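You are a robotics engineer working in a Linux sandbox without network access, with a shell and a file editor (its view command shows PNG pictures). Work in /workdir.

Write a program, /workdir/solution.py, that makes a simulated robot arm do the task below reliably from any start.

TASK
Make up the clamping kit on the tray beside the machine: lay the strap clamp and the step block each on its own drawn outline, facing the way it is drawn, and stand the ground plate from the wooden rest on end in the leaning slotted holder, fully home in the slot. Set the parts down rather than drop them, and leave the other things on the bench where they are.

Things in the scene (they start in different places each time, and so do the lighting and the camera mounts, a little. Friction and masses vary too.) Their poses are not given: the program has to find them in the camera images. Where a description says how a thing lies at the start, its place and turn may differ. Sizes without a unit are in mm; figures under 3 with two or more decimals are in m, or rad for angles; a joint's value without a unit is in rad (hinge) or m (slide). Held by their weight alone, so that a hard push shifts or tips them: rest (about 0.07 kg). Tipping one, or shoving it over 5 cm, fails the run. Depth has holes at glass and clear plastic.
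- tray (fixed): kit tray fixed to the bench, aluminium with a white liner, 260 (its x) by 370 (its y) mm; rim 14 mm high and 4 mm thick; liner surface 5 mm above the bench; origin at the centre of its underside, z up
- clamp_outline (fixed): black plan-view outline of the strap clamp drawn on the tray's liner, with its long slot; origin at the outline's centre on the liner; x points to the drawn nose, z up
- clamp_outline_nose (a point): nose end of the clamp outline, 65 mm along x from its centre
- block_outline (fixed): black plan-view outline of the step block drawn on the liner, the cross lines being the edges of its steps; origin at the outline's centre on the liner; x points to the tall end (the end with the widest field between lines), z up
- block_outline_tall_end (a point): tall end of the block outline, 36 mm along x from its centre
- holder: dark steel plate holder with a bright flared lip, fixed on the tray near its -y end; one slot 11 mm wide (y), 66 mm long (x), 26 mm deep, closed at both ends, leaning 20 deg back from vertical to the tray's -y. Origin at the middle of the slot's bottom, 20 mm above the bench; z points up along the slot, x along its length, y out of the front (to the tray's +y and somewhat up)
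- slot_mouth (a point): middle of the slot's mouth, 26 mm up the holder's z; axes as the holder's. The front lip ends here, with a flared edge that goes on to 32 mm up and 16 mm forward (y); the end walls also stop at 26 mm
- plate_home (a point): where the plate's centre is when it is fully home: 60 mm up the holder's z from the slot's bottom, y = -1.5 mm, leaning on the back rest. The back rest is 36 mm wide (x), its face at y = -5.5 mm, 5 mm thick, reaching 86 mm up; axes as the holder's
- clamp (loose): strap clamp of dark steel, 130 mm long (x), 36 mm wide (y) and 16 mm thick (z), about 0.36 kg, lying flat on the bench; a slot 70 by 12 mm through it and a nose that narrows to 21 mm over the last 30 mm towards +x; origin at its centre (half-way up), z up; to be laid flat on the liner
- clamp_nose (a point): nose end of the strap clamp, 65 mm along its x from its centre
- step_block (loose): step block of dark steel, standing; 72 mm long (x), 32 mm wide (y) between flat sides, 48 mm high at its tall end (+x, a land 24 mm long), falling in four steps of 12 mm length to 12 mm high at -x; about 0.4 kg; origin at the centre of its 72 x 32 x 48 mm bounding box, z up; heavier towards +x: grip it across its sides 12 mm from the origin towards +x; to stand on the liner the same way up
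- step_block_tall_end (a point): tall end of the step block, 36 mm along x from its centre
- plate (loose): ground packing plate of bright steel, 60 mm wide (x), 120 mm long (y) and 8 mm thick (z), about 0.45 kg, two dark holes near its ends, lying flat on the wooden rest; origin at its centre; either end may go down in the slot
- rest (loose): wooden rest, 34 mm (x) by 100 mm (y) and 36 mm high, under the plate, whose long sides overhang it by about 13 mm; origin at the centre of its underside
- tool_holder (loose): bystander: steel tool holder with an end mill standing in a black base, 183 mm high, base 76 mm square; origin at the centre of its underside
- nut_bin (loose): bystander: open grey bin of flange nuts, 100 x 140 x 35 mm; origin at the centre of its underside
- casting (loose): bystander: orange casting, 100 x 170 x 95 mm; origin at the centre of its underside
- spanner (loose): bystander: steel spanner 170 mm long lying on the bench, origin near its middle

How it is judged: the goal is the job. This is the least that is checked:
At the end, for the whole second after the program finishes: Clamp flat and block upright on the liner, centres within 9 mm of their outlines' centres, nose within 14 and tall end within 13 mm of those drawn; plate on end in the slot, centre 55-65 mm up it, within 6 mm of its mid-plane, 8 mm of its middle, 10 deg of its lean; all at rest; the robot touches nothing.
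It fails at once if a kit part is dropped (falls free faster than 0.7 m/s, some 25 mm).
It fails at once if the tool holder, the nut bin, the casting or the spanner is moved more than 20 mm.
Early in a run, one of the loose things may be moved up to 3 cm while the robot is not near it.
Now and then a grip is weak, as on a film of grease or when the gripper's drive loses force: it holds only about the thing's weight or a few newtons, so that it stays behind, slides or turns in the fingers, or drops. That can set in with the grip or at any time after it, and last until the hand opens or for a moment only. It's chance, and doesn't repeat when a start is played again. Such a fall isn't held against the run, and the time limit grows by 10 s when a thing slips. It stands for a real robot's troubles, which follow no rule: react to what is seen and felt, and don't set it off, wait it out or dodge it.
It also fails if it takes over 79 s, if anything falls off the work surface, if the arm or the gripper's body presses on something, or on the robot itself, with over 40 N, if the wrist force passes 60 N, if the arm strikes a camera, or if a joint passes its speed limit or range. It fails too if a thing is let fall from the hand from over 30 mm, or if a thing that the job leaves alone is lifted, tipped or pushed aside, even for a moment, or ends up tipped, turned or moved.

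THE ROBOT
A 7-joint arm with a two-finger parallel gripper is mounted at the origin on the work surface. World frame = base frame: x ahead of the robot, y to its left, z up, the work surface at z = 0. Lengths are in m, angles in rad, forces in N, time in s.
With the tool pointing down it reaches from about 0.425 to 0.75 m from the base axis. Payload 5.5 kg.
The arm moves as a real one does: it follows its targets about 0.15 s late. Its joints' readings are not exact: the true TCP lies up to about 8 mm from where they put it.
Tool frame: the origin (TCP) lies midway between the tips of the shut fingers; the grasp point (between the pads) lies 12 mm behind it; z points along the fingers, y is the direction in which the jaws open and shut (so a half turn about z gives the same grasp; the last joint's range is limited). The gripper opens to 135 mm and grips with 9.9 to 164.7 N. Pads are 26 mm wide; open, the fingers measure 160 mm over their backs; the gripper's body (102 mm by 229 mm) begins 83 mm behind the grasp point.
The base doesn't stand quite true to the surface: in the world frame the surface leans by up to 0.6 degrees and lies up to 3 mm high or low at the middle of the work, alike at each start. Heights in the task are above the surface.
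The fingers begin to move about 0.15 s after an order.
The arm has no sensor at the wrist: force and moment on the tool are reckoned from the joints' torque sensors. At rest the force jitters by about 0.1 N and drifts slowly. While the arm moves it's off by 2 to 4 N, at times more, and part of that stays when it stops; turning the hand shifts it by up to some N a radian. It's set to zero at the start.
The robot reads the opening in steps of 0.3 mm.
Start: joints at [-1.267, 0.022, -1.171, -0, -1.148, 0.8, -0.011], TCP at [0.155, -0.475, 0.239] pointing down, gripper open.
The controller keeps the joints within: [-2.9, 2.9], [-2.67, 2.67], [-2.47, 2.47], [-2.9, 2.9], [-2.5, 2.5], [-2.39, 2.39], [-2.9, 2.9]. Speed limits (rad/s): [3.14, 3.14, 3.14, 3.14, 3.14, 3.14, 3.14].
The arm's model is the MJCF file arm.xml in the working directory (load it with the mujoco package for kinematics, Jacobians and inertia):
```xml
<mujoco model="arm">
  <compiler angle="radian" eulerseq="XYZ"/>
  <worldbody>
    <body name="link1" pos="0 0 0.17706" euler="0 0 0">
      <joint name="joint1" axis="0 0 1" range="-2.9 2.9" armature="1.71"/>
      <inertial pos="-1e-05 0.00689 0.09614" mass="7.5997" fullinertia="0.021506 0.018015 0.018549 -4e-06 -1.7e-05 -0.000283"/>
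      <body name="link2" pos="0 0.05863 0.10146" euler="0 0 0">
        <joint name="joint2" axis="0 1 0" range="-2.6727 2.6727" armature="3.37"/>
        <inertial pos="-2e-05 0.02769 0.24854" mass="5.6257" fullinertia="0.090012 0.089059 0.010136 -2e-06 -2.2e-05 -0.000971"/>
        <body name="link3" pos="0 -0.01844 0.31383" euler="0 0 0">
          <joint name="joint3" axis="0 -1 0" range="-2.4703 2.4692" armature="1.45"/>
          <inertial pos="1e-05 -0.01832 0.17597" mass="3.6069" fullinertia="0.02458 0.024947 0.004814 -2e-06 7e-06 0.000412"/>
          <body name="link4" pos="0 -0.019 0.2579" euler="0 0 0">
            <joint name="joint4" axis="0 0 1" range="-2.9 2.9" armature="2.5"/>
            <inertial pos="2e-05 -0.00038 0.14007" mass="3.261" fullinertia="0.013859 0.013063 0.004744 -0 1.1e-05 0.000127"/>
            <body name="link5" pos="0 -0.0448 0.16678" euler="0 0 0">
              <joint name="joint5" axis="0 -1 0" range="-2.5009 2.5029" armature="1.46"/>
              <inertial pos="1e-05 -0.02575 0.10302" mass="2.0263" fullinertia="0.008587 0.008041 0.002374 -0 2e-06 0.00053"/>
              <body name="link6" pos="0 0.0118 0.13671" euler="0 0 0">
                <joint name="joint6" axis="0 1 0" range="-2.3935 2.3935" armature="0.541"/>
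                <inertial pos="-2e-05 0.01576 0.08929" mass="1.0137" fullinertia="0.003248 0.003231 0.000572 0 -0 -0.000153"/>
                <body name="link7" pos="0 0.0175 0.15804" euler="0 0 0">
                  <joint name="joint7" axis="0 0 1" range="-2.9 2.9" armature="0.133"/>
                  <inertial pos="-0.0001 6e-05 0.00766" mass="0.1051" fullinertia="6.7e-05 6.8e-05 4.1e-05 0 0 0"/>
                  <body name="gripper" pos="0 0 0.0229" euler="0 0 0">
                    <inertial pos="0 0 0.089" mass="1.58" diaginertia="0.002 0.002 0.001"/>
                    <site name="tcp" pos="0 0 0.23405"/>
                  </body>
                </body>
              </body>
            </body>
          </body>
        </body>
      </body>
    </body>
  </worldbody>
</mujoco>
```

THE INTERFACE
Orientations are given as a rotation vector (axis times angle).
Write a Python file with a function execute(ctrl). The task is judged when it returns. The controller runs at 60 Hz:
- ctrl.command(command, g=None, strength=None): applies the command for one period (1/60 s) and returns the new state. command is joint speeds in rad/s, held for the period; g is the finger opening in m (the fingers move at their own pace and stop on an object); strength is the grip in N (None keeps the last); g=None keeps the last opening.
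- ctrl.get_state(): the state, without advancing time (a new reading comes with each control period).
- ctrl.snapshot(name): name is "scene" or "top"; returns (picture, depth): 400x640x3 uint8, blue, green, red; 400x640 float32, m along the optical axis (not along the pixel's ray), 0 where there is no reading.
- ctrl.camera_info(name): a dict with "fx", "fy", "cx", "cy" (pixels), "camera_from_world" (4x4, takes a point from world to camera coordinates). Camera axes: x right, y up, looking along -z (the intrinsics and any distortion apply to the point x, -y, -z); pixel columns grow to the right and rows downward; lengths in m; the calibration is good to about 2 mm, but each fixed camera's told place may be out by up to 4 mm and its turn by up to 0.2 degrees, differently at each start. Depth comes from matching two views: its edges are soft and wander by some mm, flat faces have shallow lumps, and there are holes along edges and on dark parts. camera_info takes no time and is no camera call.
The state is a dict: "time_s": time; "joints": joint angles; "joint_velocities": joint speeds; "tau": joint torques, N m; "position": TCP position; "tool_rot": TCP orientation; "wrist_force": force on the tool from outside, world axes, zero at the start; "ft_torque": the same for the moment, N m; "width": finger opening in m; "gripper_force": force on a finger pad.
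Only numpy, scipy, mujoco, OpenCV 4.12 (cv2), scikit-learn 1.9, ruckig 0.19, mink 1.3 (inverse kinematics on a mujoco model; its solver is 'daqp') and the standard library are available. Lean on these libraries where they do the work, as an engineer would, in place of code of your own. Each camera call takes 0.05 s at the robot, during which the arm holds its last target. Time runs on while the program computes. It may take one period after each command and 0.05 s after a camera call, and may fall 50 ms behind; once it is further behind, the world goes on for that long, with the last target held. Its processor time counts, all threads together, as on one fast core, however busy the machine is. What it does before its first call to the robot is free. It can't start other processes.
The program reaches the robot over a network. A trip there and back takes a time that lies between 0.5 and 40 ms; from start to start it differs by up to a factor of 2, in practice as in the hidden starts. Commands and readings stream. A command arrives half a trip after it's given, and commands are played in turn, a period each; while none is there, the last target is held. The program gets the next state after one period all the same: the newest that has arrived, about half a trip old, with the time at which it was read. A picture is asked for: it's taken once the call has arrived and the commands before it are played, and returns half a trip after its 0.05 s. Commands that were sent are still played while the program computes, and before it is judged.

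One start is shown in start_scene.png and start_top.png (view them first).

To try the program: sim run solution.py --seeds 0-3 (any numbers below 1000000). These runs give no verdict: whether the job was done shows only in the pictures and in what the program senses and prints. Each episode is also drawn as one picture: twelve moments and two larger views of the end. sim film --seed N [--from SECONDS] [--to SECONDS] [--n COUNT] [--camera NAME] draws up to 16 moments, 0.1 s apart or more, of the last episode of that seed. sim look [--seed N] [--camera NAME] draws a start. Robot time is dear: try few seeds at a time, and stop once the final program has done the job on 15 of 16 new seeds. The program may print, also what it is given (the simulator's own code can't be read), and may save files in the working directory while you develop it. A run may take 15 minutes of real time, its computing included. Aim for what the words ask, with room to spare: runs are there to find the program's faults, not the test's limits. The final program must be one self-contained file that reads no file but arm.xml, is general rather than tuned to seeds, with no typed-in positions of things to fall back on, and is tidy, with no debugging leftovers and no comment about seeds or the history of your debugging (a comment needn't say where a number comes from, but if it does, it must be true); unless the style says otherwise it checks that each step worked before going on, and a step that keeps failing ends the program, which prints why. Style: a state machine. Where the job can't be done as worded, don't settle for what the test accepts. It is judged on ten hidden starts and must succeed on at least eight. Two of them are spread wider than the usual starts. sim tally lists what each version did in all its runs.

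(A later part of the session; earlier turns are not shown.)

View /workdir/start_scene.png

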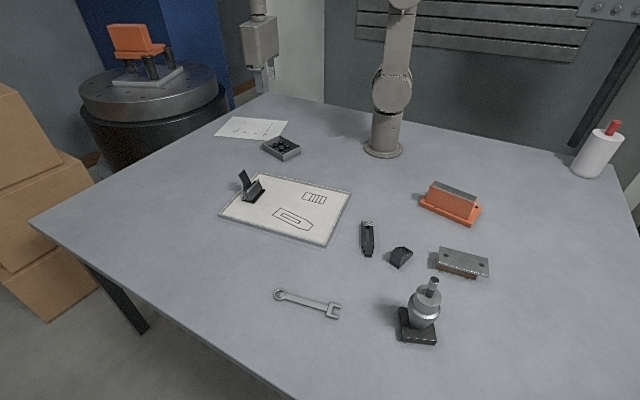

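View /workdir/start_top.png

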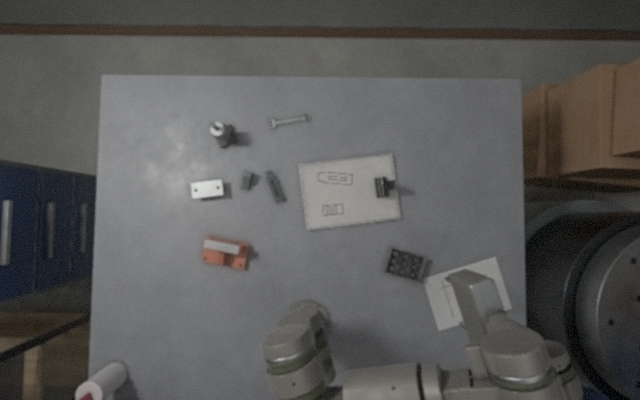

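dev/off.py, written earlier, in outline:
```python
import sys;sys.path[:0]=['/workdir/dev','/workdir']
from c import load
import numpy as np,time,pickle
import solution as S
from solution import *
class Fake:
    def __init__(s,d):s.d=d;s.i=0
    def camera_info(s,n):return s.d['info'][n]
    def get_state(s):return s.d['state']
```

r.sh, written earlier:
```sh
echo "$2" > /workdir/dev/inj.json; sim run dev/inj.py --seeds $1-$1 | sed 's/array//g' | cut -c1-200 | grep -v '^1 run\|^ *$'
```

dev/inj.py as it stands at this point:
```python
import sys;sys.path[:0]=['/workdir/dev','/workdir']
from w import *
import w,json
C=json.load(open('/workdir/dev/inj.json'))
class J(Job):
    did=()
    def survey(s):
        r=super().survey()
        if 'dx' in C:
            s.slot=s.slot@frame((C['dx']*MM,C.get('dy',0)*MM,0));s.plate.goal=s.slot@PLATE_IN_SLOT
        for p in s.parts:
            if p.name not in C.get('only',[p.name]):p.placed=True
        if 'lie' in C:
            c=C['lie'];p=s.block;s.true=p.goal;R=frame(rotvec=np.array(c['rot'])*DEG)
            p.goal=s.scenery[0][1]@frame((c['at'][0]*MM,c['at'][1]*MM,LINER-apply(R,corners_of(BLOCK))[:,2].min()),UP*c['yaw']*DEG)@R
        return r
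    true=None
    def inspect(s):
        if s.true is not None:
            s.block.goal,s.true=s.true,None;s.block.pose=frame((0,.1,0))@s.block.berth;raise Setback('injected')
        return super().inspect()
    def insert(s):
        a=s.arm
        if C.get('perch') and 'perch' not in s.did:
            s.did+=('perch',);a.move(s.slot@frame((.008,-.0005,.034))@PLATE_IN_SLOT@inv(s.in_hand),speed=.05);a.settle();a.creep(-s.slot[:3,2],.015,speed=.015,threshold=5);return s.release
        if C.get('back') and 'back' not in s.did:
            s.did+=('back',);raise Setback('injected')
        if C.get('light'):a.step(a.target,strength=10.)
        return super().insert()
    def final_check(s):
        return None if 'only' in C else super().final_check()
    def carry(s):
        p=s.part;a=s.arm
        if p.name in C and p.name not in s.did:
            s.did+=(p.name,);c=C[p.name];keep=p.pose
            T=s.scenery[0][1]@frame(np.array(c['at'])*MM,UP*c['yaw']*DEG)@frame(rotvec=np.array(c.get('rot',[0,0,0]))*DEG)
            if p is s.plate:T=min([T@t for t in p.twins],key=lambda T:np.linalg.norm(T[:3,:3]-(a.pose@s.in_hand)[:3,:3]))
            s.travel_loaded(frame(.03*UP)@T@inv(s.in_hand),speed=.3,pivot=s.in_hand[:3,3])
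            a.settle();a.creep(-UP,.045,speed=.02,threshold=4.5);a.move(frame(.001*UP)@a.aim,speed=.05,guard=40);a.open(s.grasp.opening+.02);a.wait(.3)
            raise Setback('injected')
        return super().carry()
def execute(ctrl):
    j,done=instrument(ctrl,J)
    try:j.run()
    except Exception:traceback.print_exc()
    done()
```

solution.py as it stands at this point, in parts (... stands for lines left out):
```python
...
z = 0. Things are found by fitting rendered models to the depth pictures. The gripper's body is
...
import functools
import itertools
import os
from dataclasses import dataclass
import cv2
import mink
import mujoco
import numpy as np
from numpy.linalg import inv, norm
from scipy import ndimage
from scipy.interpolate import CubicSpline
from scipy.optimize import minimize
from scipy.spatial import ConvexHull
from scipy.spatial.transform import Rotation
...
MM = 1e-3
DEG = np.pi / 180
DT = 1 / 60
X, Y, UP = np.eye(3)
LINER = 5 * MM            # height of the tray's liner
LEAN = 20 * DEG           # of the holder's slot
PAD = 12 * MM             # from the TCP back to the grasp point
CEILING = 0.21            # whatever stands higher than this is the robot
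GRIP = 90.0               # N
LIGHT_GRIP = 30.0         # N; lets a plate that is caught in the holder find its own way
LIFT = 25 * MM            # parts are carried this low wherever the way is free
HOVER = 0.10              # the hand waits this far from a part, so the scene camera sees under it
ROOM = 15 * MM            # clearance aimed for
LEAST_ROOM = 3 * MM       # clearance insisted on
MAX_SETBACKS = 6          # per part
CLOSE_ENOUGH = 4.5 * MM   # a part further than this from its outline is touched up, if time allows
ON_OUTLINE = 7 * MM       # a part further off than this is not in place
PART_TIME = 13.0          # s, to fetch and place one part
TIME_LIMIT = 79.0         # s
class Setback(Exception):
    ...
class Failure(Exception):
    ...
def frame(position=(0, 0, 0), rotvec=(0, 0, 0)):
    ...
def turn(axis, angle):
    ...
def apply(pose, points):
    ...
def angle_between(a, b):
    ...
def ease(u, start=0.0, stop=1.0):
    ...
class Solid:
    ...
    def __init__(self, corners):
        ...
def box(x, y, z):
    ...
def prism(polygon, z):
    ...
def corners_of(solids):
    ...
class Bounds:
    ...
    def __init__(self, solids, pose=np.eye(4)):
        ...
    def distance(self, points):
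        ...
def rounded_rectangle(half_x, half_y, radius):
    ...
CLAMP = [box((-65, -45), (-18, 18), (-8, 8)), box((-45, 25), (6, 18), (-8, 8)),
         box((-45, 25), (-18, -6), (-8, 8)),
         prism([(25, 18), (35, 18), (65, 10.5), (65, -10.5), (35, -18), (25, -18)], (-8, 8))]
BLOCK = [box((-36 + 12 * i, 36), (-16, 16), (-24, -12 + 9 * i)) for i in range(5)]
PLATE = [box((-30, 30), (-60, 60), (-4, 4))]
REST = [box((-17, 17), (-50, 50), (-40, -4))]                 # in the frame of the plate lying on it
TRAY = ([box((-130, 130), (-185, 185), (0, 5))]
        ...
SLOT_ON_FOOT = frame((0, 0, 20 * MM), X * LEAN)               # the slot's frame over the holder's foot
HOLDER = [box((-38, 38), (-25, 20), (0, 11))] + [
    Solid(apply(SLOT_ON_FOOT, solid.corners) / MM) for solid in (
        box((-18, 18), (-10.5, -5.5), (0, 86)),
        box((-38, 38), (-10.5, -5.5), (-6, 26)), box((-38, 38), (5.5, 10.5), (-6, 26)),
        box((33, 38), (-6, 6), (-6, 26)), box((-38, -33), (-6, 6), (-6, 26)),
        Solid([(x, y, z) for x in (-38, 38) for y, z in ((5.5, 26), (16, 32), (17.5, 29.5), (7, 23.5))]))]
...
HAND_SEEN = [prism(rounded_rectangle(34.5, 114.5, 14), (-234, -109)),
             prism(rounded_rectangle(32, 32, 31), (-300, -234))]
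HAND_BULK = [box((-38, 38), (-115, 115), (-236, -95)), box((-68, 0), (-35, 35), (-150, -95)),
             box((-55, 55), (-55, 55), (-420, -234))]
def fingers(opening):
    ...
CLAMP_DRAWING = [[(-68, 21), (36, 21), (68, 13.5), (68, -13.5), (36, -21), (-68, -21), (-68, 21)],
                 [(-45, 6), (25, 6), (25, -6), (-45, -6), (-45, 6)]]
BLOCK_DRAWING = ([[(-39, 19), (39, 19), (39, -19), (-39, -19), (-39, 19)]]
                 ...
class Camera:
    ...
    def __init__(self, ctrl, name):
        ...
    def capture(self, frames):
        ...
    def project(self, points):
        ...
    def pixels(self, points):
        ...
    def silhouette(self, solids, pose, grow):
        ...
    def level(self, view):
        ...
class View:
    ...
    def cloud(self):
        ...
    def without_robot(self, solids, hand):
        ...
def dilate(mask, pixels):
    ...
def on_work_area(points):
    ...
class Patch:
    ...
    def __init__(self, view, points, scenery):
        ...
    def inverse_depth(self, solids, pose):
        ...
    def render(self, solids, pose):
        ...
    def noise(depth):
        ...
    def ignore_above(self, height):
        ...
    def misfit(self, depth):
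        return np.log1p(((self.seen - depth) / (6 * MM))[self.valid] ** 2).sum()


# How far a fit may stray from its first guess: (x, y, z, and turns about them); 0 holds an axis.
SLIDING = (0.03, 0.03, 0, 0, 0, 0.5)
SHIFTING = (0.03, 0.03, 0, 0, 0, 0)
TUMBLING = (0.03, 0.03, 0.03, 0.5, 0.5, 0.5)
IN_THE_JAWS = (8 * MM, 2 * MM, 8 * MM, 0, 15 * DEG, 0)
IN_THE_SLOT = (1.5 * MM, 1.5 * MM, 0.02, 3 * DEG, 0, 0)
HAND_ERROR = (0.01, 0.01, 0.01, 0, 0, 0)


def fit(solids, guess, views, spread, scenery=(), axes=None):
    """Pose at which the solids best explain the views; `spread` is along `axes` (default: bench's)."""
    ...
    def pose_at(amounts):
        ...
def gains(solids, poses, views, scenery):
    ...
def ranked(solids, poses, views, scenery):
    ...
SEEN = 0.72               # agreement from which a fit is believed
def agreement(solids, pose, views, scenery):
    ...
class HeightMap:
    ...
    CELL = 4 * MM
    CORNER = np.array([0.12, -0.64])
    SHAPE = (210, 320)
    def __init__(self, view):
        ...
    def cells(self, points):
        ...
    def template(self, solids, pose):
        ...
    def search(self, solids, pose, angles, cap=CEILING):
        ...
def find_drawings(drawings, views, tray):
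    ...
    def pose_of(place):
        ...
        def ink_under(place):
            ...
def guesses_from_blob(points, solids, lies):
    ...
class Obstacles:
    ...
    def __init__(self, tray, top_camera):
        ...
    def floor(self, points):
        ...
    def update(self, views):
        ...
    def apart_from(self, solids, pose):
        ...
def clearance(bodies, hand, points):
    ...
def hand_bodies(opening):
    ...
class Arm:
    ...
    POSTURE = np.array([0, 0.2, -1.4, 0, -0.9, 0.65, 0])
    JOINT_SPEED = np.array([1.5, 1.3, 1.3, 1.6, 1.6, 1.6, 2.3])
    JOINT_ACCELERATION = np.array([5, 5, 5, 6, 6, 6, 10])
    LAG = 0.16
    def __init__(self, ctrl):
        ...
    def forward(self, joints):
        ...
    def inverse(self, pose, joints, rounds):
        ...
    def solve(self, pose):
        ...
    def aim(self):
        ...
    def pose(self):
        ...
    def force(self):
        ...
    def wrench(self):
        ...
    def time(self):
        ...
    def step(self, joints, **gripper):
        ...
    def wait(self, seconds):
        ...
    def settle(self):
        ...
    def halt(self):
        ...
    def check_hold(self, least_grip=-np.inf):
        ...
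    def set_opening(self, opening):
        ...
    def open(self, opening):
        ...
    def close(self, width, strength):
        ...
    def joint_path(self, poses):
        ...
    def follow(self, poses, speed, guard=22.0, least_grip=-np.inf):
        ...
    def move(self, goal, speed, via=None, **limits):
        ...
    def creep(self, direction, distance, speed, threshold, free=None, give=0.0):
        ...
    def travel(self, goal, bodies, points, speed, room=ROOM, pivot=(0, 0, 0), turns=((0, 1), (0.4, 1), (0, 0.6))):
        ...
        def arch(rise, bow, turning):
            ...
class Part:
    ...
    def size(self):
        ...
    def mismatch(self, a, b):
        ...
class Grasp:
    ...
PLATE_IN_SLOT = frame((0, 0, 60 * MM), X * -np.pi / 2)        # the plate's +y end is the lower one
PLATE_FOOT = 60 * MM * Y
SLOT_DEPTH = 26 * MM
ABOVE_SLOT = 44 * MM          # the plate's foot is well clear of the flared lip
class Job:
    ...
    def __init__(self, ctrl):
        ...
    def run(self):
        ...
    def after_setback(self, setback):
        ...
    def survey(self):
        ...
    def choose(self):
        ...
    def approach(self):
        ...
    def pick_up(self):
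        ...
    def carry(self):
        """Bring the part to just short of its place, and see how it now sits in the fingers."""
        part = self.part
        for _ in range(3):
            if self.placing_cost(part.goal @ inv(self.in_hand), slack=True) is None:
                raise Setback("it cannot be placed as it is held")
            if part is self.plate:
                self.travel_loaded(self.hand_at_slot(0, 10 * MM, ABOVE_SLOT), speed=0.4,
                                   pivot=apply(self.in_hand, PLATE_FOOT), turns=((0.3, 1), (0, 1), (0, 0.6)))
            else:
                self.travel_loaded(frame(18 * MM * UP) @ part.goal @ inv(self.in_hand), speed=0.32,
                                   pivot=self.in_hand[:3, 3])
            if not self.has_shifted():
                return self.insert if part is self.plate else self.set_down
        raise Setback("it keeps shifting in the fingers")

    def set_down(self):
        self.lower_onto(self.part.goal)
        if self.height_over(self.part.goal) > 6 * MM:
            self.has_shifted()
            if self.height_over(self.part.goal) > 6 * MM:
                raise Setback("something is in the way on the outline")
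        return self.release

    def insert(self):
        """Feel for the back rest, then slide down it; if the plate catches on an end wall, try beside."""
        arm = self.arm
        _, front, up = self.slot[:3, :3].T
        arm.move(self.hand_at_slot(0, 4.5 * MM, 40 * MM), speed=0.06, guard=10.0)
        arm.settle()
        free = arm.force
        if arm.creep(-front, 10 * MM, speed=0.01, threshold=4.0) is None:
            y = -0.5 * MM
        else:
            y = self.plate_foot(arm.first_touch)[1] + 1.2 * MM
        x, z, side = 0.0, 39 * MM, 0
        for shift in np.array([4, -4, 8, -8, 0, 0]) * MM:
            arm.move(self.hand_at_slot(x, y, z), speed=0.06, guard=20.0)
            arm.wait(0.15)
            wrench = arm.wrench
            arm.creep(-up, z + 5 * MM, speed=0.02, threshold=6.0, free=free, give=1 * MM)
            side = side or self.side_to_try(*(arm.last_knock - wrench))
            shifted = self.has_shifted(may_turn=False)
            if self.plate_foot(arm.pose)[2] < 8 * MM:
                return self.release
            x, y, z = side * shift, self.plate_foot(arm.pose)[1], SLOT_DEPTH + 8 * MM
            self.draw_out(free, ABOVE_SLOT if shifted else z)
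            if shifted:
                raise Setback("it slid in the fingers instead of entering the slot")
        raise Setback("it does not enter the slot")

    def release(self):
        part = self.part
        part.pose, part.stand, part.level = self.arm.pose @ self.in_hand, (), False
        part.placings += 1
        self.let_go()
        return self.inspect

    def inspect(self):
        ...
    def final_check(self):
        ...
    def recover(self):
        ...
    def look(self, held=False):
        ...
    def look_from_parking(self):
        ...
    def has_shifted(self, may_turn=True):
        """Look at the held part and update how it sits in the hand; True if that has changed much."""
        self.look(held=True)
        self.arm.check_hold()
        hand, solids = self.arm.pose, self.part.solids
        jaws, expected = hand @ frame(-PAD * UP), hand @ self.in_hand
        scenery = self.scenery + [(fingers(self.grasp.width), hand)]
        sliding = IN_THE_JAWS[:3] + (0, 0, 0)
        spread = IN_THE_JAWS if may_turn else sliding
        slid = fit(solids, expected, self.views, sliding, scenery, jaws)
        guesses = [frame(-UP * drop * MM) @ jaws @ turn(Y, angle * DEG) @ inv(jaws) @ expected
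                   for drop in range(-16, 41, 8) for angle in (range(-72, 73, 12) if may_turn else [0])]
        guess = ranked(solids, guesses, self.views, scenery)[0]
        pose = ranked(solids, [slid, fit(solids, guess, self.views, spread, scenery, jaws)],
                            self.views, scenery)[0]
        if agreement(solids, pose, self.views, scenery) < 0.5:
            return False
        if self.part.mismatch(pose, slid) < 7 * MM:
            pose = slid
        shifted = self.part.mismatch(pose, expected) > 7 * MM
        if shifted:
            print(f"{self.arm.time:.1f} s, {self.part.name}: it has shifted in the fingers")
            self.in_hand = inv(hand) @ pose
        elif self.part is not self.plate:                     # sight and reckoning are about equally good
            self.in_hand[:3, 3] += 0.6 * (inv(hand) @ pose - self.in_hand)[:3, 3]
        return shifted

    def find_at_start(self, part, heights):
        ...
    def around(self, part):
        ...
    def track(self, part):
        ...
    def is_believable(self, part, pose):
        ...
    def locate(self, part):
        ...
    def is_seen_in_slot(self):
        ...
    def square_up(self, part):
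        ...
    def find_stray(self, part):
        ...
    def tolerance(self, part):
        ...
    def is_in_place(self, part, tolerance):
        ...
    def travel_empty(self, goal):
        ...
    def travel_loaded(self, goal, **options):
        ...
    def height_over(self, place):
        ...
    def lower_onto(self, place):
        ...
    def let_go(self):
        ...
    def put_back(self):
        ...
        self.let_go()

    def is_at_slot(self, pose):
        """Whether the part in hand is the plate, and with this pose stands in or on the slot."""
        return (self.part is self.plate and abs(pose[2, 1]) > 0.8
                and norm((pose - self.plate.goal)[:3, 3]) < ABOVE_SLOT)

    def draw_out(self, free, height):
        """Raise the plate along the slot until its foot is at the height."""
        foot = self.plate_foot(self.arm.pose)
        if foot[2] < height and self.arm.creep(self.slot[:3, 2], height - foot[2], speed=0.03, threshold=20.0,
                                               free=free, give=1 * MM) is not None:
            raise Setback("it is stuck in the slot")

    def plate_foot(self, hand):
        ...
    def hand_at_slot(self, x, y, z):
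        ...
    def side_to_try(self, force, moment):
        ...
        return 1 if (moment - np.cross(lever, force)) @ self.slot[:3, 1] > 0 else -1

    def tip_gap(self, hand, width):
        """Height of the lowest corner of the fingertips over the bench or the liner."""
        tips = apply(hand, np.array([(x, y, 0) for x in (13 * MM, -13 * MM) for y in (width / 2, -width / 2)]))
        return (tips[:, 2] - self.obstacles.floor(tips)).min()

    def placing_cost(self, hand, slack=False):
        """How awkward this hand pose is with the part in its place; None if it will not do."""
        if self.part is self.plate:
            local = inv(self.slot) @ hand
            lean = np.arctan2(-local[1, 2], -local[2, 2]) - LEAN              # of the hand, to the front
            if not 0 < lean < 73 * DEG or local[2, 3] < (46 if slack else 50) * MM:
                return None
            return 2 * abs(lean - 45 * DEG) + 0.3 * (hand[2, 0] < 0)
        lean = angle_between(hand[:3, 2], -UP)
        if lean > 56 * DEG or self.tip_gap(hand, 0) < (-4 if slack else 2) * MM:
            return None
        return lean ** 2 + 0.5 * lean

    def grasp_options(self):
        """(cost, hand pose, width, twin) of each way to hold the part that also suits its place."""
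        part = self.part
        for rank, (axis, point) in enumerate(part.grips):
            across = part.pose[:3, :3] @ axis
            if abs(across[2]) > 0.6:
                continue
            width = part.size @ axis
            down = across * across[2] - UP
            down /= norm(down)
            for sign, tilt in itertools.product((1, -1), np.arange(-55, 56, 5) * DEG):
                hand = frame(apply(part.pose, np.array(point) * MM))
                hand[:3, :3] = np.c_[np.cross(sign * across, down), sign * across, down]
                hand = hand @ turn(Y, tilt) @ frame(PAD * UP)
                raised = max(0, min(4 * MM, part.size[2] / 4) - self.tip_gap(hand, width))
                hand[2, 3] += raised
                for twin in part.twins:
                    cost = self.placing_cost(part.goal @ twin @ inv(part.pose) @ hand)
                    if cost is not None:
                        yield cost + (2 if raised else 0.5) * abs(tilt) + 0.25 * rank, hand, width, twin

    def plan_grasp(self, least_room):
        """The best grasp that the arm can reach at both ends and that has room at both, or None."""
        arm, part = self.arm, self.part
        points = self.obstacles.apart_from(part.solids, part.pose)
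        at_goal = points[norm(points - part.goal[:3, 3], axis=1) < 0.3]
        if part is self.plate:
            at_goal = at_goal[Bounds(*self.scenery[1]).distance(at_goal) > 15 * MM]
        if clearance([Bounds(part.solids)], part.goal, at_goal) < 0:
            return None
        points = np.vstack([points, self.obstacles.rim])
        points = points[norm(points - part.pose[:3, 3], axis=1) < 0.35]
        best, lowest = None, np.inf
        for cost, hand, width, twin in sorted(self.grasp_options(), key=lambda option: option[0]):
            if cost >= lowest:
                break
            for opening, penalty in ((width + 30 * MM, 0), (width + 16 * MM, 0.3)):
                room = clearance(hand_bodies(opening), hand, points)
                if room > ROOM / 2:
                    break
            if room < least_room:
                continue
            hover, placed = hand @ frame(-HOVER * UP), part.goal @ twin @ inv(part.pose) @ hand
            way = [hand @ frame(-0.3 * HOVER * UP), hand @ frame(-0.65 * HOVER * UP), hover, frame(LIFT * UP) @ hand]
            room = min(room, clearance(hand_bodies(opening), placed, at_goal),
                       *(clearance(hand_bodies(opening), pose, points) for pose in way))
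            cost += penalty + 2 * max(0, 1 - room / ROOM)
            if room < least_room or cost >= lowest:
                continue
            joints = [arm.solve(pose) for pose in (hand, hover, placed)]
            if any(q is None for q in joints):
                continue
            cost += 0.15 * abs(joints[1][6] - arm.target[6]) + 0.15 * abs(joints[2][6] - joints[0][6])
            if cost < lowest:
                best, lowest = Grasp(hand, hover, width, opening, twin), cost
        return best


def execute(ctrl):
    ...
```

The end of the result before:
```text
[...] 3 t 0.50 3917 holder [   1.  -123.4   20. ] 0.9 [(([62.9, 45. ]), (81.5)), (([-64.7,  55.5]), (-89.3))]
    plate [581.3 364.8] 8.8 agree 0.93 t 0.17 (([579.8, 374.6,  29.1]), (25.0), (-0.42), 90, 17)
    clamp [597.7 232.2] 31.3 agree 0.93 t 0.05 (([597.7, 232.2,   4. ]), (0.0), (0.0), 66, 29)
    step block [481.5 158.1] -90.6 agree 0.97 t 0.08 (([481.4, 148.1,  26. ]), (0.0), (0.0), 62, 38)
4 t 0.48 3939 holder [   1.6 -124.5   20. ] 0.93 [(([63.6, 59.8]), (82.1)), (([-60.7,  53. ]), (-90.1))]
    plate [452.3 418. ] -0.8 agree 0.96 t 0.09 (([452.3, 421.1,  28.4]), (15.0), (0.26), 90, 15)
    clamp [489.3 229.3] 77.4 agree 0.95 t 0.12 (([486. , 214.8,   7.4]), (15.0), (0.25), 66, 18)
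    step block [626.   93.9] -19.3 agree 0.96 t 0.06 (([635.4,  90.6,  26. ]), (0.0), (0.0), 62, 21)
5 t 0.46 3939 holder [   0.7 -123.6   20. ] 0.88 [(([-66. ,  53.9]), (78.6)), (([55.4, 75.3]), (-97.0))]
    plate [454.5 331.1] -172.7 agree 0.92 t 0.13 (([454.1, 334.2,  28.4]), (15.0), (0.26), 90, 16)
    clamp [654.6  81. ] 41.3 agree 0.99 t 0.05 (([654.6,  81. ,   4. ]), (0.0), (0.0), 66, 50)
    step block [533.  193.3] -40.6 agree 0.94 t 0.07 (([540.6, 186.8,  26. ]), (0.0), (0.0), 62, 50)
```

```bash
cd /workdir; python3 - <<'E'
s=open('solution.py').read()
def between(a,b,new):
    global s
    i=s.index(a);j=s.index(b,i) if b else len(s)
    s=s[:i]+new+s[j:]
between("        sliding = IN_THE_JAWS","        if shifted:\n            print",'''
        def best_fit(spread, angles):
            guesses = [frame(-UP * drop * MM) @ jaws @ turn(Y, angle * DEG) @ inv(jaws) @ expected
                       for drop in range(-16, 41, 8) for angle in angles]
            guess = ranked(solids, guesses, self.views, scenery)[0]
            return fit(solids, guess, self.views, spread, scenery, jaws)

        # A slide or a turn is believed only if it explains the views clearly better than none.
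        poses = [fit(solids, expected, self.views, SLID_IN_JAWS, scenery, jaws), best_fit(SLID_IN_JAWS, [0])]
        if may_turn:
            poses.append(best_fit(TURNED_IN_JAWS, range(-72, 73, 12)))
        pose = poses[np.argmax(gains(solids, poses, self.views, scenery) - 50 * np.arange(len(poses)))]
        if agreement(solids, pose, self.views, scenery) < 0.5:
            return False
        shifted = self.part.mismatch(pose, expected) > 7.5 * MM
''')
s=s.replace("IN_THE_JAWS = (8 * MM, 2 * MM, 8 * MM, 0, 15 * DEG, 0)","SLID_IN_JAWS = (8 * MM, 2 * MM, 8 * MM, 0, 0, 0)\nTURNED_IN_JAWS = (8 * MM, 2 * MM, 8 * MM, 0, 15 * DEG, 0)")
s=s.replace("self.in_hand[:3, 3] += 0.6 * (inv(hand) @ pose - self.in_hand)[:3, 3]","self.in_hand[:3, 3] += 0.6 * (inv(hand) @ pose - self.in_hand)[:3, 3]")
open('solution.py','w').write(s)
s=open('dev/inj.py').read()
s=s.replace("s.true=p.goal;","s.true=p.goal;s.g=p.grips;p.grips=p.grips+[(X,(0,7,-3)),(X,(0,-7,-3))];").replace("s.block.goal,s.true=s.true,None;","s.block.goal,s.true=s.true,None;s.block.grips=s.g;")
open('dev/inj.py','w').write(s)
E
sh dev/r.sh 12 '{"lie":{"at":[0,20],"yaw":20,"rot":[90,0,0]},"only":["step block"]}'; sh dev/r.sh 14 '{"clamp":{"at":[20,150,24],"yaw":80},"only":["clamp"]}';  sh dev/r.sh 16 '{"light":1,"only":["plate"]}'
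```

```text
seed 12: ran (6.11 s, 2.14 s of it while the program computed)
  peaks (forces smoothed over 0.04 s; joint_speed as a share of its limit): {'wrist_N': 0.03, 'joint_speed': 0.0}
  printed:
    0.0 s, step block: there is no room to grasp it
      1.5 in place False step block [ 156.8    3.  -258.6] [-85.8 -32.1 -32.1] level True agree 0.95
    1.5 s, step block: there is no room to grasp it
      2.1 in place False step block [ 156.9    3.  -258.3] [-85.8 -32.2 -32.2] level True agree 0.94
    2.1 s, step block: there is no room to grasp it
      2.7 in place False step block [ 156.6    3.  -258. ] [-86.  -31.3 -31.3] level True agree 0.92
    2.7 s, step block: there is no room to grasp it
      3.3 in place False step block [ 156.7    3.  -258.5] [-85.8 -32.1 -32.1] level True agree 0.94
    3.3 s, step block: there is no room to grasp it
      3.9 in place False step block [ 156.9    3.  -258.4] [-85.7 -32.5 -32.5] level True agree 0.93
    3.9 s, step block: there is no room to grasp it
      4.5 in place False step block [ 156.7    3.  -257.8] [-85.7 -32.3 -32.3] level True agree 0.93
    4.5 s, step block: there is no room to grasp it
    Stopped after 4.5 s: the step block keeps failing: there is no room to grasp it.
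    log 216715518
seed 12 drawn, picture: /workdir/pics/film_35_12.png
seed 14: ran (26.42 s, 1.85 s of it while the program computed)
  peaks (forces smoothed over 0.04 s; joint_speed as a share of its limit): {'wrist_N': 11.14, 'joint_speed': 0.65}
  printed:
      3.5 pick clamp [582.4  54.8   4. ] tilt 0 open 66
      9.4 creep [-0.3 -1.4  5.6] off goal [ 65.6 100.7   8.9]
    10.4 s, clamp: injected
      11.7 track clamp False [0. 0. 0.] [ 0.  0. -0.]
      14.0 track step block True [-14.8   5.1   0. ] [ 0.   0.  -2.6]
      14.0 stray [578.8 -73.8  18.2] [ 2.1 -5.5 87.9] 0.9027946537059538
      14.0 in place False clamp [ 78.7 -91.2   5.2] [ -2.6  -4.6 -16.4] level False agree 0.90
    14.0 s, clamp: there is no room to grasp it
      14.7 in place False clamp [ 79.  -91.    5.1] [ -1.2  -4.9 -16.2] level False agree 0.92
    14.7 s, clamp: there is no room to grasp it
      15.2 in place False clamp [ 78.7 -91.3   4.9] [ -0.2  -5.6 -16.5] level False agree 0.88
      17.5 pick clamp [578.2 -89.5  11.4] tilt 10 open 66
      23.3 creep [-1.3 -1.1  8.2] off goal [ 0.2 -0.2 -0.2]
      25.0 in place True clamp [ 0.5 -0.9  0. ] [0.  0.  1.5] level True agree 0.96
    Kit made up after 25.0 s.
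    log 216748032
seed 14 drawn, picture: /workdir/pics/film_36_14.png
seed 16: ran (29.81 s, 0.75 s of it while the program computed)
  peaks (forces smoothed over 0.04 s; joint_speed as a share of its limit): {'wrist_N': 5.98, 'joint_speed': 0.36}
  printed:
      3.9 pick plate [416.  280.8  29.1] tilt 25 open 90
      12.2 creep [-0.8  4.6  3.4] foot [ 0.5 -4.4 40.2]
      13.6 creep [-0.9 -3.1  8.8] foot [ 0.3 -2.1 23.5]
        side 1 [ 1.3 -9.9  3.6] [-222.6   -8.1   30.7]
      14.7 creep None foot [-0.4 -1.7 37.5]
      15.9 creep [-1.2 -2.1  7.5] foot [ 4.8 -1.9 24.1]
      16.8 creep None foot [ 5.7 -1.2 35.2]
      18.3 creep [-0.7 -1.8  6.8] foot [-3.2 -1.4 23.4]
      19.2 creep None foot [-4.  -2.5 37.1]
      20.5 creep [ 0.3 -3.1  6. ] foot [ 7.2 -1.5 25. ]
      21.5 creep None foot [ 6.2 -0.4 35.7]
      22.9 creep [-2.  -1.4  8.5] foot [-7.4 -1.1 25.3]
      23.8 creep None foot [-7. -1. 36.]
      26.4 creep [ 1.4 -2.8  7.2] foot [ 0.4 -1.8 -0.8]
      28.4 in place True plate [ 1.8 -0.2 -2.2] [ 1.7 -0.  -0. ] level False agree 0.94
    Kit made up after 28.4 s.
    log 216780615
seed 16 drawn, picture: /workdir/pics/film_37_16.png
```

```bash
cd /workdir; python3 - <<'E'
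s=open('solution.py').read()
def rep(a,b,n=1):
    global s
    assert s.count(a)==n,(a,s.count(a))
    s=s.replace(a,b)
def between(a,b,new):
    global s
    i=s.index(a);j=s.index(b,i) if b else len(s)
    s=s[:i]+new+s[j:]
between("                raised = max(0, min(4","    def plan_grasp",'''                raised = max(0, min(4 * MM, part.size[2] / 4) - self.tip_gap(hand, width))
                hand[2, 3] += raised
                for twin in part.twins:
                    moving = part.goal @ twin @ inv(part.pose)
                    short = max(0, 3.5 * MM - self.tip_gap(moving @ hand, width))
                    shallower = frame(short * moving[2, :3]) @ hand           # keeps the tips off the liner
                    cost = self.placing_cost(moving @ shallower)
                    if cost is not None:
                        yield cost + (2 if raised else 0.5) * abs(tilt) + 0.25 * rank, shallower, width, twin

''')
rep("< (-4 if slack else 2) * MM","< -4 * MM")
rep("local[2, 3] < (46 if slack else 50) * MM","local[2, 3] < (46 if held else 50) * MM")
rep("def placing_cost(self, hand, slack=False)","def placing_cost(self, hand, held=False)")
rep("slack=True","held=True")
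between("        if arm.creep(-front","    def release",'''        felt = arm.creep(-front, 10 * MM, speed=0.01, threshold=4.0) is not None
        y = self.plate_foot(arm.first_touch)[1] + 1.4 * MM if felt else 0.0
        side = 0
        for along, forward in np.array([(0, 0), (4, 0.4), (-4, 0.4), (0, 1.5), (8, 0.4), (-8, 0.4), (0, -1)]) * MM:
            z = self.plate_foot(arm.pose)[2]
            arm.move(self.hand_at_slot(side * along, y + forward, z), speed=0.06, guard=20.0)
            arm.wait(0.15)
            wrench = arm.wrench
            arm.creep(-up, z + 5 * MM, speed=0.02, threshold=6.0, free=free, give=1 * MM)
            force, moment = arm.last_knock - wrench
            shifted = self.has_shifted(may_turn=False)
            if self.plate_foot(arm.pose)[2] < 8 * MM:
                return self.release
            if shifted:
                raise Setback("it slid in the fingers instead of entering the slot")
            side = side or self.side_to_try(force, moment)
            self.draw_out(free, SLOT_DEPTH + 6 * MM)
        raise Setback("it does not enter the slot")

''')
open('solution.py','w').write(s)
s=open('dev/inj.py').read()
s=s.replace("p.grips=p.grips+[(X,(0,7,-3)),(X,(0,-7,-3))];","")
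s=s.replace("        if C.get('light')","""        if C.get('fwd'):
            pf=s.plate_foot;s.plate_foot=lambda h:pf(h)+(np.array([0,C['fwd']*MM,0]) if h is a.first_touch else 0)
        if C.get('light')""")
open('dev/inj.py','w').write(s)
E
cat > dev/a3.py <<'E'
from off import *
rng=np.random.default_rng(0)
import collections;R=collections.defaultdict(list)
for s in range(6):
    j=Job(Fake(load(s)));j.survey();P=j.obstacles.points
    for p in j.parts:j.obstacles.points=j.obstacles.apart_from(p.solids,p.pose)
    for name,p,lie in(('plate',j.plate,0),('clamp',j.clamp,0),('block',j.block,0),('side',j.block,1),('side',j.block,2),('end',j.block,3)):
        n=0
        while n<8:
            xy=np.array([rng.uniform(.4,.68),rng.uniform(-.3,.3),0]);L=p.lies[lie]
            p.pose=frame(xy+UP*(j.obstacles.floor(xy)-apply(L,corners_of(p.solids))[:,2].min()),UP*rng.uniform(-3.14,3.14))@L
            if Bounds(p.solids,p.pose).distance(np.vstack([j.obstacles.points,j.obstacles.rim])).min()<.012:continue
            n+=1;j.part=p;t=time.process_time();g=j.plan_grasp(LEAST_ROOM);t=time.process_time()-t
            R[name].append((g is not None,t))
            if g and name in('side',) and s==0:print((inv(p.pose)@g.hand@frame(-PAD*UP))[:3,3]*1e3,round(angle_between(g.hand[:3,2],-UP)/DEG))
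for k,v in R.items():print(k,np.mean(v,0)*100,np.max(v,0))
E
cd dev; OMP_NUM_THREADS=1 python3 a3.py; cd ..; sh dev/r.sh 12 '{"lie":{"at":[0,20],"yaw":20,"rot":[90,0,0]},"only":["step block"]}'; sh dev/r.sh 17 '{"fwd":3,"only":["plate"]}'
```

```text
[-0.   5.5 -2.8] 40
[-0.   5.3 -3. ] 35
[-0.   5.3 -3. ] 35
[ 0.   5.5 -2.8] 40
[ 0.   5.7 -2.8] 45
[ 0.   5.3 -3. ] 35
[ 0.   5.7 -2.8] 45
[-0.  -5.5 -3. ] 55
[ 0.  -5.5 -3. ] 55
[ 0.  -5.5 -3. ] 55
[ 0.  -5.5 -3. ] 55
[-0.  -5.5 -3. ] 55
plate [100.   18.7] [1.  0.3]
clamp [97.9  7.1] [1.  0.1]
block [100.   12.1] [1.  0.3]
side [64.6  4.9] [1.  0.1]
end [83.3  7.4] [1.  0.1]
seed 12: ran (5.95 s, 1.98 s of it while the program computed)
  peaks (forces smoothed over 0.04 s; joint_speed as a share of its limit): {'wrist_N': 0.03, 'joint_speed': 0.0}
  printed:
    0.0 s, step block: there is no room to grasp it
      1.5 in place False step block [ 156.5    3.  -258.4] [-85.8 -31.9 -31.9] level True agree 0.95
    1.5 s, step block: there is no room to grasp it
      2.1 in place False step block [ 156.8    3.  -258.5] [-85.8 -32.2 -32.2] level True agree 0.93
    2.1 s, step block: there is no room to grasp it
      2.6 in place False step block [ 156.9    3.  -258.2] [-85.7 -32.4 -32.4] level True agree 0.92
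    2.6 s, step block: there is no room to grasp it
      3.2 in place False step block [ 157.     3.  -258.4] [-85.6 -32.9 -32.9] level True agree 0.93
    3.2 s, step block: there is no room to grasp it
      3.8 in place False step block [ 156.8    3.  -258.2] [-85.8 -31.9 -31.9] level True agree 0.92
    3.8 s, step block: there is no room to grasp it
      4.4 in place False step block [ 156.8    3.  -258.3] [-85.8 -32.2 -32.2] level True agree 0.92
    4.4 s, step block: there is no room to grasp it
    Stopped after 4.4 s: the step block keeps failing: there is no room to grasp it.
    log 216877454
seed 12 drawn, picture: /workdir/pics/film_38_12.png
seed 17: stopped at 79.00 s: out of time (79.0 s, 1.88 s of it while the program computed)
  peaks (forces smoothed over 0.04 s; joint_speed as a share of its limit): {'wrist_N': 15.01, 'joint_speed': 0.43}
  printed:
      4.0 pick plate [412.8 287.3  29.1] tilt 25 open 90
      12.0 creep [-0.   3.6  2.5] foot [ 0.6 -0.7 40. ]
      13.5 creep [ 0.9 -4.5 11.9] foot [ 0.   4.4 25.2]
        side 1 [-0.2 -5.5 13.1] [-251.9   71.    21.9]
      14.4 creep None foot [ 1.5  5.6 34.9]
      15.6 creep [-1.5 -3.8  6.5] foot [ 4.6  4.7 25.2]
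      16.5 creep None foot [ 7.3  5.5 34.6]
      17.9 creep [-0.4 -2.3  7.6] foot [-3.6  4.4 25. ]
      18.8 creep None foot [-1.   5.3 34.8]
      20.0 creep [-1.7 -5.1  5.1] foot [ 0.6  5.4 24.9]
      20.9 creep None foot [ 3.4  6.4 35.3]
      22.2 creep [-1.1 -2.3  7.7] foot [ 8.3  5.1 24.8]
      23.2 creep None foot [ 9.6  5.6 36.8]
      24.8 creep [ 2.3 -3.5  9.4] foot [-7.2  4.7 24.9]
      25.7 creep None foot [-3.1  6.  34.2]
      26.9 creep [-0.  -2.8  8.4] foot [ 0.5  3.1 24.4]
      27.9 creep None foot [ 2.1  4.1 34.5]
    27.9 s, plate: it does not enter the slot
      28.4 creep None foot [ 5.6  4.3 44.6]
      34.2 creep [-1.6 -3.4 14.3] foot [-108.5  693.6 -229.5]
      35.9 in place False plate [-94.  269.8 634.8] [  10.5   97.3 -138.9] level True agree 0.92
      37.2 pick plate [413.6 283.9  29.1] tilt 25 open 90
      45.2 creep [-0.9  3.8  2.5] foot [ 0.6 -1.1 40.1]
      46.7 creep [ 0.5 -7.3  4.1] foot [-0.6  6.8 27.7]
        side 1 [ 0.  -8.8  5.2] [-294.9   14.8    1.3]
      47.5 creep None foot [ 2.5  6.3 36.9]
      48.7 creep [-0.1 -7.7  3.6] foot [ 1.9  7.3 28.7]
      49.5 creep None foot [ 5.3  8.2 36.6]
      50.8 creep [-1.3 -7.8  4. ] foot [-4.5  6.9 28. ]
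      51.7 creep None foot [-2.1  6.7 36.6]
      52.8 creep [-0.1 -7.7  4.4] foot [-2.1  8.5 28.9]
      53.6 creep None foot [ 1.2  7.9 37. ]
      55.0 creep [-0.4 -8.4  3.4] foot [ 8.3  6.7 26.4]
      55.9 creep None foot [11.4  5.7 37.9]
      57.4 creep [-2.  -7.8  4.4] foot [-9.1  7.4 27.9]
      58.3 creep None foot [-7.2  7.  36.5]
      59.7 creep [ 1.  -6.1  4.4] foot [ 0.3  5.5 26.1]
      60.5 creep None foot [ 3.4  6.8 35.5]
    60.5 s, plate: it does not enter the slot
      61.1 creep None foot [ 6.9  7.8 43.8]
      66.9 creep [ 1.1 -2.9 10.8] foot [-106.1  690.6 -228.8]
      68.5 in place False plate [-93.8 269.1 632.9] [   9.9   97.7 -139.5] level True agree 0.91
      69.8 pick plate [413.8 281.8  29.1] tilt 25 open 90
      77.9 creep [0.4 3.9 2.2] foot [ 0.6 -1.5 40.1]
seed 17 drawn, picture: /workdir/pics/film_39_17.png
```

```bash
cd /workdir; python3 - <<'E'
s=open('dev/inj.py').read()
s=s.replace("if C.get('fwd'):\n","if C.get('fwd') and 'fwd' not in s.did:\n            s.did+=('fwd',)\n")
s=s.replace("    def final_check","    def put_back(s):\n        if C.get('noback'):raise Failure('enough')\n        super().put_back()\n    def final_check")
open('dev/inj.py','w').write(s)
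E
for s in 17 18 19; do sh dev/r.sh $s '{"fwd":-2.3,"noback":1,"only":["plate"]}'; done
```

```text
seed 17: ran (7.77 s, 0.78 s of it while the program computed)
  peaks (forces smoothed over 0.04 s; joint_speed as a share of its limit): {'wrist_N': 5.58, 'joint_speed': 0.43}
  printed:
      4.0 pick plate [412.8 287.3  29.1] tilt 25 open 90
    6.5 s, plate: the grip has gone weak
    Stopped after 6.5 s: enough.
    log 217012883
seed 17 drawn, picture: /workdir/pics/film_40_17.png
seed 18: ran (20.66 s, 1.03 s of it while the program computed)
  peaks (forces smoothed over 0.04 s; joint_speed as a share of its limit): {'wrist_N': 18.57, 'joint_speed': 0.69}
  printed:
      5.3 pick plate [584.6 384.3  29.1] tilt 25 open 90
      14.8 creep [0.3 4.  1.6] foot [ 0.5 -2.2 39.7]
      17.3 creep [ 0.1 -1.4  8.6] foot [-0.4  0.2  1.5]
      19.3 in place True plate [-0.4 -0.3 -1.3] [ 1.5  0.  -0. ] level False agree 0.94
    Kit made up after 19.3 s.
    log 217035878
seed 18 drawn, picture: /workdir/pics/film_41_18.png
seed 19: ran (17.88 s, 0.83 s of it while the program computed)
  peaks (forces smoothed over 0.04 s; joint_speed as a share of its limit): {'wrist_N': 20.0, 'joint_speed': 0.32}
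  printed:
      4.3 pick plate [536.6 376.7  29.1] tilt 25 open 90
      11.9 creep [1.5 4.  2.2] foot [ 0.2 -0.3 39.5]
      14.6 creep [ 1.  -3.   9.8] foot [-0.5  1.2  0.1]
      16.6 in place True plate [ 0.2  3.  -1.7] [-0.  0. -0.] level False agree 0.90
    Kit made up after 16.6 s.
    log 217056751
seed 19 drawn, picture: /workdir/pics/film_42_19.png
```

```bash
cd /workdir; python3 - <<'E'
s=open('solution.py').read()
def between(a,b,new):
    global s
    i=s.index(a);j=s.index(b,i) if b else len(s)
    s=s[:i]+new+s[j:]
between("    def insert(self)","            arm.wait(0.15)\n            wrench",'''    def insert(self):
        """Feel for the back rest, then slide down it; if the plate catches on an end wall, try beside."""
        arm = self.arm
        up = self.slot[:3, 2]
        side = 0
        for along, forward in np.array([(0, 0), (4, 0), (-4, 0), (0, -1), (8, 0), (-8, 0), (0, 1.5)]) * MM:
            if along == 0:
                y, free = self.feel_back_rest()
            z = self.plate_foot(arm.pose)[2]
            arm.move(self.hand_at_slot(side * along, y + forward, z), speed=0.06, guard=20.0)
''')
s=s.replace('''    def draw_out(self''','''    def feel_back_rest(self):
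        """Where in y the plate's foot runs just clear of the back rest, and the force read in free air."""
        arm = self.arm
        arm.move(self.hand_at_slot(0, 4.5 * MM, 38 * MM), speed=0.06, guard=12.0)
        arm.settle()
        free = arm.force
        arm.creep(-self.slot[:3, 1], 10 * MM, speed=0.01, threshold=4.0)
        # Rubbing on the back rest does no harm, whereas the flared lip is too flat to guide the plate.
        return min(self.plate_foot(arm.first_touch)[1] + 0.6 * MM, 2 * MM), free

    def draw_out(self''')
open('solution.py','w').write(s)
E
sh dev/r.sh 16 '{"light":1,"only":["plate"]}'; sh dev/r.sh 12 '{"lie":{"at":[0,20],"yaw":90,"rot":[-90,0,0]},"only":["step block"]}'; sh dev/r.sh 17 '{"dx":-5,"dy":-2,"only":["plate"]}'
```

```text
seed 16: ran (18.43 s, 0.8 s of it while the program computed)
  peaks (forces smoothed over 0.04 s; joint_speed as a share of its limit): {'wrist_N': 6.45, 'joint_speed': 0.36}
  printed:
      4.0 pick plate [416.  280.8  29.1] tilt 25 open 90
      12.4 creep [-0.7  4.3  3.1] foot [ 0.5 -4.4 38.2]
      15.0 creep [ 1.8 -3.4 10.4] foot [ 0.5 -2.8 -1.3]
      17.1 in place True plate [ 2.1  1.1 -2.6] [ 2.2 -0.  -0. ] level False agree 0.93
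    Kit made up after 17.1 s.
    log 217101297
seed 16 drawn, picture: /workdir/pics/film_43_16.png
seed 12: ran (45.59 s, 2.41 s of it while the program computed)
  peaks (forces smoothed over 0.04 s; joint_speed as a share of its limit): {'wrist_N': 33.31, 'joint_speed': 0.6}
  printed:
      3.8 pick step block [661.6 125.3  14. ] tilt 50 open 102
    5.8 s, step block: the grip has gone weak
      6.1 creep None off goal [ 97.2 286.2   1.1]
      7.8 in place False step block [296.3  -3.  -60.9] [ 58.2  84.2 -84.2] level True agree 0.96
      8.6 pick step block [663.5 125.1  14. ] tilt 50 open 102
    10.4 s, step block: the fingers closed to 68 mm, not on the part
      12.2 track step block True [-18.4   7.9  -1.6] [ 1.  -1.4  3.1]
      12.2 in place False step block [301.7  -3.  -42.3] [ 59.9  82.2 -82.2] level True agree 0.91
      13.2 pick step block [645.5 132.9  14. ] tilt 50 open 102
      22.8 creep [-1.8  0.7  5.2] off goal [ 1.4 -0.9 -1.6]
    23.8 s, step block: injected
      25.3 track step block False [0. 0. 0.] [0. 0. 0.]
      27.5 track clamp True [20.1  7.9  0. ] [0.  0.  0.1]
      27.5 stray [ 567.  -165.3   19.4] [-75.1 -65.3  61.6] 0.9526226734348562
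      27.5 in place False step block [29.8 64.9 -8. ] [  -2.1 -126.3  126.3] level True agree 0.92
      31.6 pick step block [ 578.2 -166.6   18.2] tilt 45 open 102
      42.2 creep [-2.8 -0.1  7.7] off goal [ 1.2 -0.1 -0.8]
      44.1 in place True step block [3.6 2.5 0. ] [0. 0. 1.] level True agree 0.96
    Kit made up after 44.1 s.
    log 217155094
seed 12 drawn, picture: /workdir/pics/film_44_12.png
seed 17: ran (22.03 s, 0.73 s of it while the program computed)
  peaks (forces smoothed over 0.04 s; joint_speed as a share of its limit): {'wrist_N': 6.99, 'joint_speed': 0.43}
  printed:
      3.9 pick plate [412.8 287.3  29.1] tilt 25 open 90
      11.7 creep [-0.   4.2  1.5] foot [ 0.6  0.8 38. ]
      13.1 creep [-0.8 -1.9  5.9] foot [ 0.6  2.2 23.3]
        side -1 [-0.8 -8.   1.3] [-191.7    9.7    1.5]
      13.9 creep None foot [ 0.2  2.1 34. ]
      15.1 creep [-1.5 -2.1  7.1] foot [-4.8  1.8 25. ]
      16.0 creep None foot [-5.9  3.1 34.4]
      18.7 creep [ 1.  -3.6 11.6] foot [ 4.8  2.1 -1.2]
      20.7 in place True plate [ 4.2  0.3 -0.2] [ 0. -0. -0.] level False agree 0.95
    Kit made up after 20.7 s.
    log 217179794
seed 17 drawn, picture: /workdir/pics/film_45_17.png
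```

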